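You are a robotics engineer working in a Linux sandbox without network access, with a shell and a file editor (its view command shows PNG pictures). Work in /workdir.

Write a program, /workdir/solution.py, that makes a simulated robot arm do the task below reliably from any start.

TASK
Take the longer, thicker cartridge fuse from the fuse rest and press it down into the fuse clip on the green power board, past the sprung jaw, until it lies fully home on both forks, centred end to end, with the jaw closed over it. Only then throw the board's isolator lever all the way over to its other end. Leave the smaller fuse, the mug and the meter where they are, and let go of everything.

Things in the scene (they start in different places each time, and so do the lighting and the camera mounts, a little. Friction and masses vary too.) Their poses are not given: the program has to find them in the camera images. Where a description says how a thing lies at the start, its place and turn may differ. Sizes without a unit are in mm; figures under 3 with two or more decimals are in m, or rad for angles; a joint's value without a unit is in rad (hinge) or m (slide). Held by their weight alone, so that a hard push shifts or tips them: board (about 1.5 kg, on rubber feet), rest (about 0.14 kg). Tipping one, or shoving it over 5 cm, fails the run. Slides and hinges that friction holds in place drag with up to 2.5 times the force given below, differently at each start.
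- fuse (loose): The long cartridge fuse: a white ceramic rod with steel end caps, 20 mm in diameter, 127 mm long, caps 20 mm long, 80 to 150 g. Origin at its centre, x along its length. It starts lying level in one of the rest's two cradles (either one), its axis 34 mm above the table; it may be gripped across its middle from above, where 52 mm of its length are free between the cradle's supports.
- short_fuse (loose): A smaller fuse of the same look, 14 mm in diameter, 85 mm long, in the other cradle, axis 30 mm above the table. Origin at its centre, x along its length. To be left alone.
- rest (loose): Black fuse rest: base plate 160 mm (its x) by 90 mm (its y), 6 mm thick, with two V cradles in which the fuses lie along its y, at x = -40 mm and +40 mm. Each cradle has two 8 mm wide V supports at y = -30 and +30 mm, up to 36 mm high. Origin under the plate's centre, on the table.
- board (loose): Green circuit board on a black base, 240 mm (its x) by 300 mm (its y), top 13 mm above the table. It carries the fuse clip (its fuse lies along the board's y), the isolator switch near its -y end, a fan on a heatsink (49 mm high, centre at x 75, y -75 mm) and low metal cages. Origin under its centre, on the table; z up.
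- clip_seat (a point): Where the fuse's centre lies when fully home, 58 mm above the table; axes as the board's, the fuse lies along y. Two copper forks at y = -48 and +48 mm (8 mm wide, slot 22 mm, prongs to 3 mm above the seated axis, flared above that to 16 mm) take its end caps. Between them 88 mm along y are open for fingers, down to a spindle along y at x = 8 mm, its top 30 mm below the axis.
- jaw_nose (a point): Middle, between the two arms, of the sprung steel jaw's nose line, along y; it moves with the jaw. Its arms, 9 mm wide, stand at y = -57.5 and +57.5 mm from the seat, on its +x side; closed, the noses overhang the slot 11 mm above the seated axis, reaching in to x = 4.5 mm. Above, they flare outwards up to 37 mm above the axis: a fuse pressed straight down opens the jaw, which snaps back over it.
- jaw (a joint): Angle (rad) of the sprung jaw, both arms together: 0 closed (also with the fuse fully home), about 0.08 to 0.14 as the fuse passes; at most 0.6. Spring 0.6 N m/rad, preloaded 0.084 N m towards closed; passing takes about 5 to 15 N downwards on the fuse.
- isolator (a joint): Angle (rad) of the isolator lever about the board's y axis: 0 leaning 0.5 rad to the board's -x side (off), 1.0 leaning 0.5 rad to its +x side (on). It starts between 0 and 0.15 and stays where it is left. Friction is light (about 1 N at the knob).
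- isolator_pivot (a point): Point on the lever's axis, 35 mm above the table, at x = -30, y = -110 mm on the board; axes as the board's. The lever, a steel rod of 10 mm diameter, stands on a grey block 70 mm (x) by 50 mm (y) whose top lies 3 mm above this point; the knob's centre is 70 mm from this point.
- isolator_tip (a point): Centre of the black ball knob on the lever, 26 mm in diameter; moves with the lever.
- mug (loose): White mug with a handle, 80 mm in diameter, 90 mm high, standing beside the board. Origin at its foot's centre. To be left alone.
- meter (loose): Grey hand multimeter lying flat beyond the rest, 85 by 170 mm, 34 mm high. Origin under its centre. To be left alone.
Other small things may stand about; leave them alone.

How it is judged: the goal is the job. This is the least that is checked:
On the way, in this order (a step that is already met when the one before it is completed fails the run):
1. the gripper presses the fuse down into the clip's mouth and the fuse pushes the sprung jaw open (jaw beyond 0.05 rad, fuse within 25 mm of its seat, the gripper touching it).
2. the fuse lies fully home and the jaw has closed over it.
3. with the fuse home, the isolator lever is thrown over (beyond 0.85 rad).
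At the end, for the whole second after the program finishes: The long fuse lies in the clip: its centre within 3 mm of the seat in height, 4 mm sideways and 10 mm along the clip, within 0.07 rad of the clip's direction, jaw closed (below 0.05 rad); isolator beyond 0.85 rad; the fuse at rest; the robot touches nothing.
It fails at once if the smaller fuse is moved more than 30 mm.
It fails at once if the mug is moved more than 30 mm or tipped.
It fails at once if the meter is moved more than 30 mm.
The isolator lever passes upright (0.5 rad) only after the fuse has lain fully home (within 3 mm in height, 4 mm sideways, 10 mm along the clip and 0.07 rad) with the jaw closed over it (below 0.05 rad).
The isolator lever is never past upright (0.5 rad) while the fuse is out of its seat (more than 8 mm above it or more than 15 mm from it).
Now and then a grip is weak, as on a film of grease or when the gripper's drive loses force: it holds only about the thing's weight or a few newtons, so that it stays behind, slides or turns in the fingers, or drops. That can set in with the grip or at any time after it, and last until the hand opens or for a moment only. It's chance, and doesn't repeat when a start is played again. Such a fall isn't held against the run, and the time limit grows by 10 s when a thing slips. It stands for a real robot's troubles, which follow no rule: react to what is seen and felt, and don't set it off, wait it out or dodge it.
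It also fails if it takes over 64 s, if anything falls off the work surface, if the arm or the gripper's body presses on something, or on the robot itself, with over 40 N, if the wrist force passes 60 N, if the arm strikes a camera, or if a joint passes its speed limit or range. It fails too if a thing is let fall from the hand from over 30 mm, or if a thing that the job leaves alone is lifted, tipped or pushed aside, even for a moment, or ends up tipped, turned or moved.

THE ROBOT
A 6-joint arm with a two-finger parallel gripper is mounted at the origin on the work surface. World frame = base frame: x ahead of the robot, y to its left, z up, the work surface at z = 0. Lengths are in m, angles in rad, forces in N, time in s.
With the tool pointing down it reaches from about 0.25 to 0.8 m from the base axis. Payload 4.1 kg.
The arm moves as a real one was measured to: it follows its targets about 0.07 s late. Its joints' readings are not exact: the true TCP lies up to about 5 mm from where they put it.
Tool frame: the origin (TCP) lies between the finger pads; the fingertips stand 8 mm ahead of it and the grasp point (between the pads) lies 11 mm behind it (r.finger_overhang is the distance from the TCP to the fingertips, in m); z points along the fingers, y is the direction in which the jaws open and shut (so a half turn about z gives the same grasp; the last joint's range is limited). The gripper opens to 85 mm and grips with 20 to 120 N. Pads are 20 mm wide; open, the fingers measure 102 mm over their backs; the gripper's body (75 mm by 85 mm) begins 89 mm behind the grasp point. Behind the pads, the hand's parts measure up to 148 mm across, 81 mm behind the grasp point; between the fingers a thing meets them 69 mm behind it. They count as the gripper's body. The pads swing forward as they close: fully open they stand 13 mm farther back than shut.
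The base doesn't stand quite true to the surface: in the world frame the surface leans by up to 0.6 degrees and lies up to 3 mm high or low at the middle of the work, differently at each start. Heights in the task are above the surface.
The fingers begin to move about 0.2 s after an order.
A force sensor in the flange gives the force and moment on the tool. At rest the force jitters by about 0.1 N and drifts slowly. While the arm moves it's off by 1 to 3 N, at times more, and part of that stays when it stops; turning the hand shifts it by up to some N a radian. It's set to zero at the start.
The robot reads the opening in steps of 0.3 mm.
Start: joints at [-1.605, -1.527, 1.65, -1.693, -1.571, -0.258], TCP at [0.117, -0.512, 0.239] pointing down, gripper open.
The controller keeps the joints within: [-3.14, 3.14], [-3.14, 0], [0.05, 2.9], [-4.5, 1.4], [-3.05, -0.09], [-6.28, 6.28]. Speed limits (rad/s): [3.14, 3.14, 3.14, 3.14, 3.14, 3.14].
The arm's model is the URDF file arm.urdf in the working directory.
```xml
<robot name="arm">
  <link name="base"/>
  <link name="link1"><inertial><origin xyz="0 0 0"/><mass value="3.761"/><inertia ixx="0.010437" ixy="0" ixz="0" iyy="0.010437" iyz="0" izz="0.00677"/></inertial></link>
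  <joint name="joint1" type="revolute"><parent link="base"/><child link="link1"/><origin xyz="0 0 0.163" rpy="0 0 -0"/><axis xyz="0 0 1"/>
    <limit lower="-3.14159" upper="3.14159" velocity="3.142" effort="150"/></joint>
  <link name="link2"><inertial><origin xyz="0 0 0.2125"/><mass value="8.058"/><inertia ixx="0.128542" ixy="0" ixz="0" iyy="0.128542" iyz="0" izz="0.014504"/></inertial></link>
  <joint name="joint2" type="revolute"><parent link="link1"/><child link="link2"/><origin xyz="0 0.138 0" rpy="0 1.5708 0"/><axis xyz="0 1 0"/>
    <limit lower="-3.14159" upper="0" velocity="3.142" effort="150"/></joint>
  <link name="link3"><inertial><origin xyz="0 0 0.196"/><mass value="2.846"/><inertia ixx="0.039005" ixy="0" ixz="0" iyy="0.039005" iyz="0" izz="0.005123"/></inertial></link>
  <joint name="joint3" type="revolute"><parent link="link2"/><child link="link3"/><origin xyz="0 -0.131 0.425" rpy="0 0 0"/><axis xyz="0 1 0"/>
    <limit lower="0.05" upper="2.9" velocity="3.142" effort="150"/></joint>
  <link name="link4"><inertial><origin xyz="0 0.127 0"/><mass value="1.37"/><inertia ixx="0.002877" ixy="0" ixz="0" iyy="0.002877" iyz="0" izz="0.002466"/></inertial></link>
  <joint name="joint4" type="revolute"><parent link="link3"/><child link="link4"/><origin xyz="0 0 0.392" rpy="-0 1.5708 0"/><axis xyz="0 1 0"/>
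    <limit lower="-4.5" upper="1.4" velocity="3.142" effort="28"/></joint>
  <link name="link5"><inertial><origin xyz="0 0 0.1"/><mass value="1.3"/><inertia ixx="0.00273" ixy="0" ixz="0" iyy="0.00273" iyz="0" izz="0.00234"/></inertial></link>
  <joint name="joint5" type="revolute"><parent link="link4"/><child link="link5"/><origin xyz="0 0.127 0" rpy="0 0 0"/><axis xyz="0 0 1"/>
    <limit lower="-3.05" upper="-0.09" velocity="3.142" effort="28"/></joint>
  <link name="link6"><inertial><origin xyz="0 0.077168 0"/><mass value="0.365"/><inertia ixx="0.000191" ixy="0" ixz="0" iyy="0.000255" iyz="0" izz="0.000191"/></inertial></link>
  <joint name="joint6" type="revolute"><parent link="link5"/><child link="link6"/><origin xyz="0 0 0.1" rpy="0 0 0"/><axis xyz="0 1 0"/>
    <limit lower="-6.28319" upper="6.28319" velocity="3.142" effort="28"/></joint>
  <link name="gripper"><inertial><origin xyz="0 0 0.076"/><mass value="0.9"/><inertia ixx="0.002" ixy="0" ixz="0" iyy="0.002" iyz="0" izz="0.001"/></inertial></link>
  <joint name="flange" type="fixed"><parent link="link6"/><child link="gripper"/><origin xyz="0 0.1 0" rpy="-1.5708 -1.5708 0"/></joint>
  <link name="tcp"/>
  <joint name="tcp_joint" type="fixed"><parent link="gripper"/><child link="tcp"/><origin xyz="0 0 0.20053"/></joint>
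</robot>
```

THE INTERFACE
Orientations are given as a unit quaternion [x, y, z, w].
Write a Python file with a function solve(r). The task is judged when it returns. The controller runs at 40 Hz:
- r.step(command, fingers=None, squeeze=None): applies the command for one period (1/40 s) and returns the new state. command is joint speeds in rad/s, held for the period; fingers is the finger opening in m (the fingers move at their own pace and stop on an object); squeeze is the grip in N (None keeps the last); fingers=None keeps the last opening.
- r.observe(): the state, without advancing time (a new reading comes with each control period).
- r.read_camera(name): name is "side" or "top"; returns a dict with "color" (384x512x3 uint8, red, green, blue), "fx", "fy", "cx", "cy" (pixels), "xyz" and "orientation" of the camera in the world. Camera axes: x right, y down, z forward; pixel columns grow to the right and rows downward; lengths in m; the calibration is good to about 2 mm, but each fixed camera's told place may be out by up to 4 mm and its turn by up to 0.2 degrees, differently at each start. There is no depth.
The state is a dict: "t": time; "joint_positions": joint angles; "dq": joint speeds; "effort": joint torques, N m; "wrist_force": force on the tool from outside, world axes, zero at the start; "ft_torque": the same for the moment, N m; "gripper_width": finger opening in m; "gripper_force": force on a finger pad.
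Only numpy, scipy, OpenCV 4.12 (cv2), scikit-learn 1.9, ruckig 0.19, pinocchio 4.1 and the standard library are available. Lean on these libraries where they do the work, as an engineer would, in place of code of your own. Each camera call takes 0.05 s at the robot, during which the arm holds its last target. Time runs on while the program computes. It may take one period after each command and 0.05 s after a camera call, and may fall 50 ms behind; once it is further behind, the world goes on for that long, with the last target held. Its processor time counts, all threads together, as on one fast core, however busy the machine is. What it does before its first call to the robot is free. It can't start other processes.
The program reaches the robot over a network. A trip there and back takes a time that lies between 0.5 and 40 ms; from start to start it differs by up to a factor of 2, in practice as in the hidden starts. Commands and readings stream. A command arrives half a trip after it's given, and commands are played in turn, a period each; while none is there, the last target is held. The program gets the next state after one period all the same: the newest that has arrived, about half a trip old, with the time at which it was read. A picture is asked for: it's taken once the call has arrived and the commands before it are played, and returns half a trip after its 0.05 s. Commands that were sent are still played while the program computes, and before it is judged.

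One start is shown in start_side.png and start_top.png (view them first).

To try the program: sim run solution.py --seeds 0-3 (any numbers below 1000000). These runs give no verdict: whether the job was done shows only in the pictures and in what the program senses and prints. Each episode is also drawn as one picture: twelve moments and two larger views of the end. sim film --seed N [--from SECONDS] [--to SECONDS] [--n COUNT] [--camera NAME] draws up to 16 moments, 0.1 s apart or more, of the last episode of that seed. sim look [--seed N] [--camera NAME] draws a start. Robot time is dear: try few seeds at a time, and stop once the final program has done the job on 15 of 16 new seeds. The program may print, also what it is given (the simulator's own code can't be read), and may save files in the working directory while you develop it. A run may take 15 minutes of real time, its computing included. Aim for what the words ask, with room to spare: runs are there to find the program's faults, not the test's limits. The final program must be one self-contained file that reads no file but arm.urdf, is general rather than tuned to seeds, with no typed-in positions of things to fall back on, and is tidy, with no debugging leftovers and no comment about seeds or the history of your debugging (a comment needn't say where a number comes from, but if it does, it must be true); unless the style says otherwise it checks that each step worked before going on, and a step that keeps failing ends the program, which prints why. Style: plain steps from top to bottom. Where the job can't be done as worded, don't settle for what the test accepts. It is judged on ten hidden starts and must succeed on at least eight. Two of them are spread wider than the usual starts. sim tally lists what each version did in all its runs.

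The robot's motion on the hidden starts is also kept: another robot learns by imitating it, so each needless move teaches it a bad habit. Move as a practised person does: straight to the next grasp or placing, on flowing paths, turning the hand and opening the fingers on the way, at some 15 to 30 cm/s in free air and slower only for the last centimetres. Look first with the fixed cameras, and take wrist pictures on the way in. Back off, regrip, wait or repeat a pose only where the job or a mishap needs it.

View /workdir/start_side.png

View /workdir/start_top.png

```bash
cd /workdir; ls -la; sim --help; sim run --help; sim look --help; sim film --help; nproc; python -V
```

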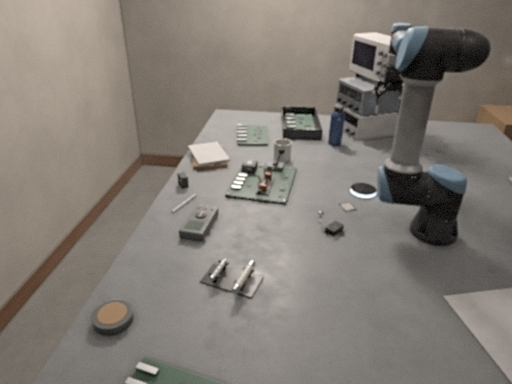

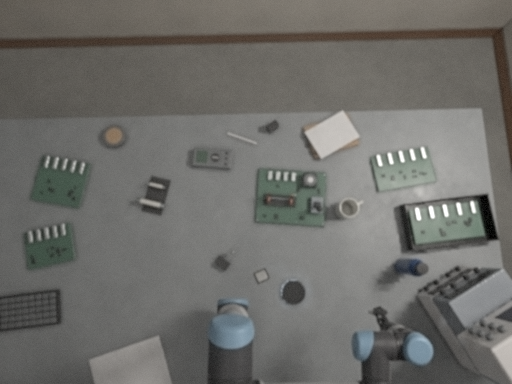

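```text
total 504
drwxr-xr-x  3 agent agent   4096 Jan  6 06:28 .
drwxr-xr-x 23 root  root    4096 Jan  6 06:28 ..
-rw-r--r--  1 agent agent   2854 Jan  1  1970 arm.urdf
drwxr-xr-x  2 agent agent   4096 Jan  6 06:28 pics
-rw-r--r--  1 agent agent 250677 Jan  1  1970 start_side.png
-rw-r--r--  1 agent agent 245233 Jan  1  1970 start_top.png
usage: sim [-h] {run,look,film,tally} ...

positional arguments:
  {run,look,film,tally}

options:
  -h, --help            show this help message and exit
usage: sim run [-h] [--seeds SEEDS] [--film] program

positional arguments:
  program

options:
  -h, --help     show this help message and exit
  --seeds SEEDS
  --film
usage: sim look [-h] [--seed SEED] [--camera CAMERA]

options:
  -h, --help       show this help message and exit
  --seed SEED
  --camera CAMERA
usage: sim film [-h] [--seed SEED] [--from START] [--to STOP] [--n N]
                [--camera CAMERA]

options:
  -h, --help       show this help message and exit
  --seed SEED
  --from START
  --to STOP
  --n N
  --camera CAMERA
4
Python 3.13.15
```

```bash
cd /workdir; for s in 0 1 2 3; do sim look --seed $s; done; ls pics; sim tally; python -c "import matplotlib; print(matplotlib.__version__)"; pip list 2>/dev/null
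```

```text
picture: /workdir/pics/look_1.png
picture: /workdir/pics/look_2.png
picture: /workdir/pics/look_3.png
picture: /workdir/pics/look_4.png
look_1.png
look_2.png
look_3.png
look_4.png
no runs yet
Traceback (most recent call last):
  File "<string>", line 1, in <module>
    import matplotlib; print(matplotlib.__version__)
    ^^^^^^^^^^^^^^^^^
ModuleNotFoundError: No module named 'matplotlib'
```

View /workdir/pics/look_1.png

View /workdir/pics/look_2.png

View /workdir/pics/look_3.png

View /workdir/pics/look_4.png

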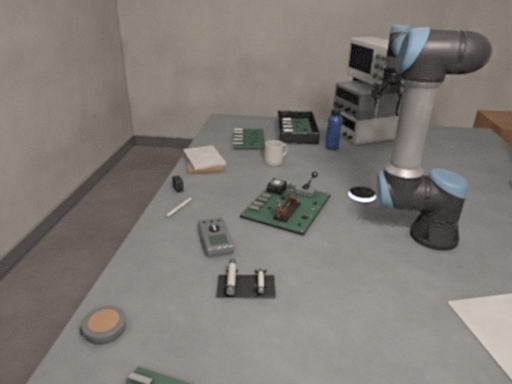

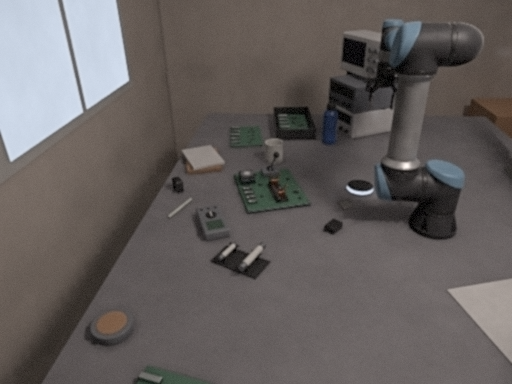

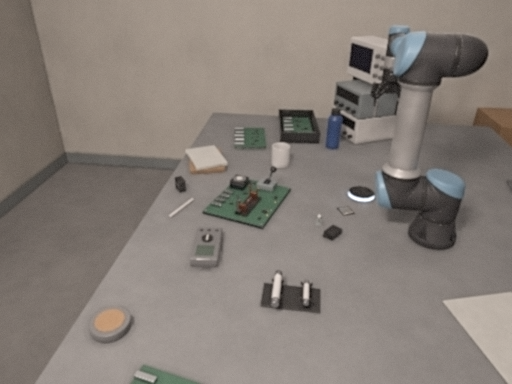

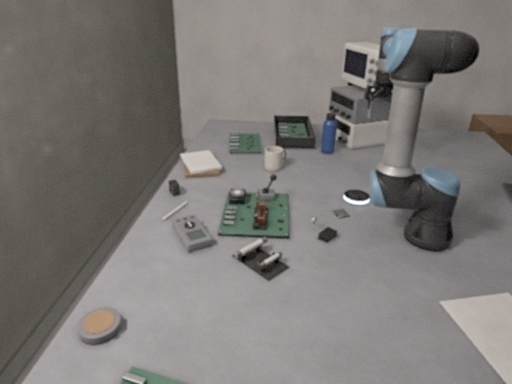

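```bash
cd /workdir; mkdir -p data; cat > grab.py <<'E'
import numpy as np, pickle, time
def solve(r):
    s=r.observe(); print(s, r.finger_overhang, [a for a in dir(r) if a[0]!='_'])
    d={'top':[], 'side':[]}
    for i in range(4):
        for n in d: d[n].append(r.read_camera(n))
    print(r.observe()['t'])
    for n in d: print(n,{k:v for k,v in d[n][0].items() if k!='color'})
    pickle.dump(d,open('data/g_%d.pkl'%time.time_ns(),'wb'))
E
sim run grab.py --seeds 0-7; ls data pics
```

```text
seed 0: ran (1.71 s)
  peaks (forces smoothed over 0.04 s; joint_speed as a share of its limit): {'wrist_N': 0.04, 'joint_speed': 0.0}
  printed:
    {'t': 0.0, 'joint_positions': array([-1.605108, -1.527096,  1.649604, -1.6932  , -1.5708  , -0.258108]), 'dq': array([ 4.51786748e-04,  4.51114027e-05, -7.83012293e-04, -3.04792379e-04,
           -7.28424182e-04, -3.32675166e-04]), 'effort': array([-5.56045139e-02, -2.45160671e+01, -2.29640500e+01, -2.53627814e+00,
           -6.40199722e-03,  9.30819978e-03]), 'wrist_force': array([0., 0., 0.]), 'ft_torque': array([-3.74850963e-05, -5.27427280e-04,  3.19046247e-04]), 'gripper_force': 0.0, 'gripper_width': 0.08553999999999999} 0.008 ['MotionError', 'finger_overhang', 'observe', 'read_camera', 'step']
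    0.4083
    top {'fx': 366.3705129449524, 'fy': 366.3705129449524, 'cx': 252.62287836347343, 'cy': 189.0374195537641, 'xyz': array([ 0.37038416, -0.10635167,  1.56184766]), 'orientation': array([-0.70237502,  0.70679115, -0.05821575,  0.06104522])}
    side {'fx': 408.08986131709275, 'fy': 408.08986131709275, 'cx': 250.15159137023477, 'cy': 185.1748190182774, 'xyz': array([0.46940337, 1.17685658, 0.78532419]), 'orientation': array([-0.05948753,  0.8573566 , -0.51060688,  0.0261056 ])}
seed 1: ran (1.71 s)
  peaks (forces smoothed over 0.04 s; joint_speed as a share of its limit): {'wrist_N': 0.02, 'joint_speed': 0.0}
  printed:
    {'t': 0.0, 'joint_positions': array([-1.605096, -1.527096,  1.649604, -1.6932  , -1.5708  , -0.258096]), 'dq': array([ 2.44838550e-05,  2.92510674e-04, -7.50255773e-05, -4.25947364e-04,
            1.13398329e-03,  3.90588150e-04]), 'effort': array([ 2.48521490e-01, -2.48070256e+01, -2.29253511e+01, -2.52161310e+00,
            3.26000160e-02,  2.17743162e-02]), 'wrist_force': array([0., 0., 0.]), 'ft_torque': array([0.00611318, 0.00407522, 0.00230351]), 'gripper_force': 0.0, 'gripper_width': 0.08553999999999999} 0.008 ['MotionError', 'finger_overhang', 'observe', 'read_camera', 'step']
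    0.4083
    top {'fx': 366.3705129449524, 'fy': 366.3705129449524, 'cx': 252.62287836347343, 'cy': 189.0374195537641, 'xyz': array([ 0.36819316, -0.08697312,  1.58381573]), 'orientation': array([-0.69747027,  0.71174843, -0.05838426,  0.05950356])}
    side {'fx': 408.08986131709275, 'fy': 408.08986131709275, 'cx': 250.15159137023477, 'cy': 185.1748190182774, 'xyz': array([0.47532181, 1.19617779, 0.79008911]), 'orientation': array([-0.04264122,  0.85886244, -0.50941165,  0.03219957])}
seed 2: ran (1.71 s)
  peaks (forces smoothed over 0.04 s; joint_speed as a share of its limit): {'wrist_N': 0.03, 'joint_speed': 0.0}
  printed:
    {'t': 0.0, 'joint_positions': array([-1.605096, -1.527096,  1.649604, -1.6932  , -1.5708  , -0.258096]), 'dq': array([ 9.59963274e-05, -5.42055399e-05, -5.77216975e-04,  9.72030823e-04,
            1.09951175e-04, -5.01276630e-04]), 'effort': array([-1.26107425e-01, -2.45070632e+01, -2.29713277e+01, -2.53894317e+00,
           -7.57483762e-03, -1.67494688e-02]), 'wrist_force': array([0., 0., 0.]), 'ft_torque': array([-9.38442808e-05,  8.88111799e-04,  6.69719292e-04]), 'gripper_force': 0.0, 'gripper_width': 0.08553999999999999} 0.008 ['MotionError', 'finger_overhang', 'observe', 'read_camera', 'step']
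    0.4083
    top {'fx': 366.3705129449524, 'fy': 366.3705129449524, 'cx': 252.62287836347343, 'cy': 189.0374195537641, 'xyz': array([ 0.36196918, -0.08092262,  1.5839784 ]), 'orientation': array([ 0.71005733, -0.69875369,  0.06619087, -0.05639715])}
    side {'fx': 408.08986131709275, 'fy': 408.08986131709275, 'cx': 250.15159137023477, 'cy': 185.1748190182774, 'xyz': array([0.46306927, 1.19278956, 0.819199  ]), 'orientation': array([-0.05843876,  0.86115923, -0.50387816,  0.03311324])}
seed 3: ran (1.71 s)
  peaks (forces smoothed over 0.04 s; joint_speed as a share of its limit): {'wrist_N': 0.04, 'joint_speed': 0.0}
  printed:
    {'t': 0.0, 'joint_positions': array([-1.605096, -1.527096,  1.649604, -1.6932  , -1.5708  , -0.258096]), 'dq': array([-6.31186985e-04, -3.24452963e-05,  1.08903618e-04,  4.15360977e-04,
           -5.47895040e-04, -1.51202868e-04]), 'effort': array([-2.91388189e-01, -2.46939273e+01, -2.29601903e+01, -2.50648388e+00,
           -1.05100405e-02, -3.38594767e-03]), 'wrist_force': array([0., 0., 0.]), 'ft_torque': array([-0.00481257,  0.00075378,  0.00366874]), 'gripper_force': 0.0, 'gripper_width': 0.08553999999999999} 0.008 ['MotionError', 'finger_overhang', 'observe', 'read_camera', 'step']
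    0.4083
    top {'fx': 366.3705129449524, 'fy': 366.3705129449524, 'cx': 252.62287836347343, 'cy': 189.0374195537641, 'xyz': array([ 0.36229627, -0.09141208,  1.58146559]), 'orientation': array([ 0.71278685, -0.69687063,  0.0528153 , -0.05930247])}
    side {'fx': 408.08986131709275, 'fy': 408.08986131709275, 'cx': 250.15159137023477, 'cy': 185.1748190182774, 'xyz': array([0.44116594, 1.20091444, 0.7749968 ]), 'orientation': array([-0.05312424,  0.85138867, -0.5207761 ,  0.03327751])}
seed 4: ran (1.71 s)
  peaks (forces smoothed over 0.04 s; joint_speed as a share of its limit): {'wrist_N': 0.04, 'joint_speed': 0.0}
  printed:
    {'t': 0.0, 'joint_positions': array([-1.605096, -1.527096,  1.649604, -1.6932  , -1.5708  , -0.258096]), 'dq': array([-5.10850138e-05,  2.39195074e-04, -2.26461407e-04, -2.12532638e-04,
           -5.64175721e-05,  1.98009503e-04]), 'effort': array([ 1.96736739e-01, -2.48923096e+01, -2.29386299e+01, -2.51442582e+00,
           -1.62779120e-02, -1.28279200e-02]), 'wrist_force': array([0., 0., 0.]), 'ft_torque': array([ 0.00085371, -0.00159673,  0.00747189]), 'gripper_force': 0.0, 'gripper_width': 0.08553999999999999} 0.008 ['MotionError', 'finger_overhang', 'observe', 'read_camera', 'step']
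    0.4083
    top {'fx': 366.3705129449524, 'fy': 366.3705129449524, 'cx': 252.62287836347343, 'cy': 189.0374195537641, 'xyz': array([ 0.36506116, -0.09785112,  1.59061151]), 'orientation': array([ 0.70890009, -0.70012582,  0.05714554, -0.06339466])}
    side {'fx': 408.08986131709275, 'fy': 408.08986131709275, 'cx': 250.15159137023477, 'cy': 185.1748190182774, 'xyz': array([0.48924161, 1.17071216, 0.80574502]), 'orientation': array([-0.04324427,  0.86041966, -0.50738982,  0.01906585])}
seed 5: ran (1.71 s)
  peaks (forces smoothed over 0.04 s; joint_speed as a share of its limit): {'wrist_N': 0.01, 'joint_speed': 0.0}
  printed:
    {'t': 0.0, 'joint_positions': array([-1.605096, -1.527096,  1.649604, -1.6932  , -1.5708  , -0.258108]), 'dq': array([ 0.00019302,  0.00079811, -0.00034416, -0.00076273,  0.00026934,
            0.00025946]), 'effort': array([-1.04054998e-01, -2.45030564e+01, -2.30068091e+01, -2.52159621e+00,
           -3.13329250e-02,  1.09178438e-02]), 'wrist_force': array([0., 0., 0.]), 'ft_torque': array([-0.00719088, -0.00252911, -0.00061348]), 'gripper_force': 0.0, 'gripper_width': 0.08553999999999999} 0.008 ['MotionError', 'finger_overhang', 'observe', 'read_camera', 'step']
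    0.4083
    top {'fx': 366.3705129449524, 'fy': 366.3705129449524, 'cx': 252.62287836347343, 'cy': 189.0374195537641, 'xyz': array([ 0.3642875 , -0.08886067,  1.5724335 ]), 'orientation': array([-0.69958926,  0.70975751, -0.06004032,  0.05669485])}
    side {'fx': 408.08986131709275, 'fy': 408.08986131709275, 'cx': 250.15159137023477, 'cy': 185.1748190182774, 'xyz': array([0.45305478, 1.1857646 , 0.80422883]), 'orientation': array([-0.04202725,  0.8577253 , -0.51087631,  0.03932453])}
seed 6: ran (1.71 s)
  peaks (forces smoothed over 0.04 s; joint_speed as a share of its limit): {'wrist_N': 0.03, 'joint_speed': 0.0}
  printed:
    {'t': 0.0, 'joint_positions': array([-1.605108, -1.527096,  1.649604, -1.6932  , -1.5708  , -0.258096]), 'dq': array([-4.72448204e-05,  7.98806858e-04, -1.30446488e-04, -3.78979681e-04,
            8.48207580e-05,  1.10236527e-04]), 'effort': array([ 1.66926641e-01, -2.47528669e+01, -2.29492031e+01, -2.49843010e+00,
            2.92587934e-02,  1.04465706e-02]), 'wrist_force': array([0., 0., 0.]), 'ft_torque': array([ 0.00088942, -0.00481225,  0.00331823]), 'gripper_force': 0.0, 'gripper_width': 0.08553999999999999} 0.008 ['MotionError', 'finger_overhang', 'observe', 'read_camera', 'step']
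    0.4083
    top {'fx': 366.3705129449524, 'fy': 366.3705129449524, 'cx': 252.62287836347343, 'cy': 189.0374195537641, 'xyz': array([ 0.40327941, -0.1045835 ,  1.57810029]), 'orientation': array([ 0.70934337, -0.70091911,  0.05273263, -0.05257044])}
    side {'fx': 408.08986131709275, 'fy': 408.08986131709275, 'cx': 250.15159137023477, 'cy': 185.1748190182774, 'xyz': array([0.47587585, 1.178518  , 0.7928729 ]), 'orientation': array([-0.05759836,  0.85409441, -0.51661607,  0.01769191])}
seed 7: ran (1.71 s)
  peaks (forces smoothed over 0.04 s; joint_speed as a share of its limit): {'wrist_N': 0.02, 'joint_speed': 0.0}
  printed:
    {'t': 0.0, 'joint_positions': array([-1.605096, -1.527096,  1.649604, -1.693212, -1.5708  , -0.258108]), 'dq': array([-8.79718837e-04, -4.06121637e-04, -3.54856408e-06,  3.85920215e-04,
           -3.58574482e-05, -2.73819249e-04]), 'effort': array([ -0.22321314, -24.44870262, -22.99751739,  -2.48791346,
            -0.0303561 ,  -0.03250289]), 'wrist_force': array([0., 0., 0.]), 'ft_torque': array([ 0.00567088, -0.00197663, -0.00523594]), 'gripper_force': 0.0, 'gripper_width': 0.08553999999999999} 0.008 ['MotionError', 'finger_overhang', 'observe', 'read_camera', 'step']
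    0.4083
    top {'fx': 366.3705129449524, 'fy': 366.3705129449524, 'cx': 252.62287836347343, 'cy': 189.0374195537641, 'xyz': array([ 0.34504828, -0.1089216 ,  1.56539958]), 'orientation': array([ 0.71363835, -0.69448854,  0.05804482, -0.07097023])}
    side {'fx': 408.08986131709275, 'fy': 408.08986131709275, 'cx': 250.15159137023477, 'cy': 185.1748190182774, 'xyz': array([0.44757038, 1.16933448, 0.80565422]), 'orientation': array([-0.03947344,  0.86493654, -0.4986736 ,  0.04063583])}
8 run
data:
g_1799216971679074814.pkl
g_1799216971687867986.pkl
g_1799216972567737870.pkl
g_1799216973365791527.pkl
g_1799216983497091314.pkl
g_1799216983596052620.pkl
g_1799216985421672491.pkl
g_1799216985758285649.pkl

pics:
look_1.png
look_2.png
look_3.png
look_4.png
```

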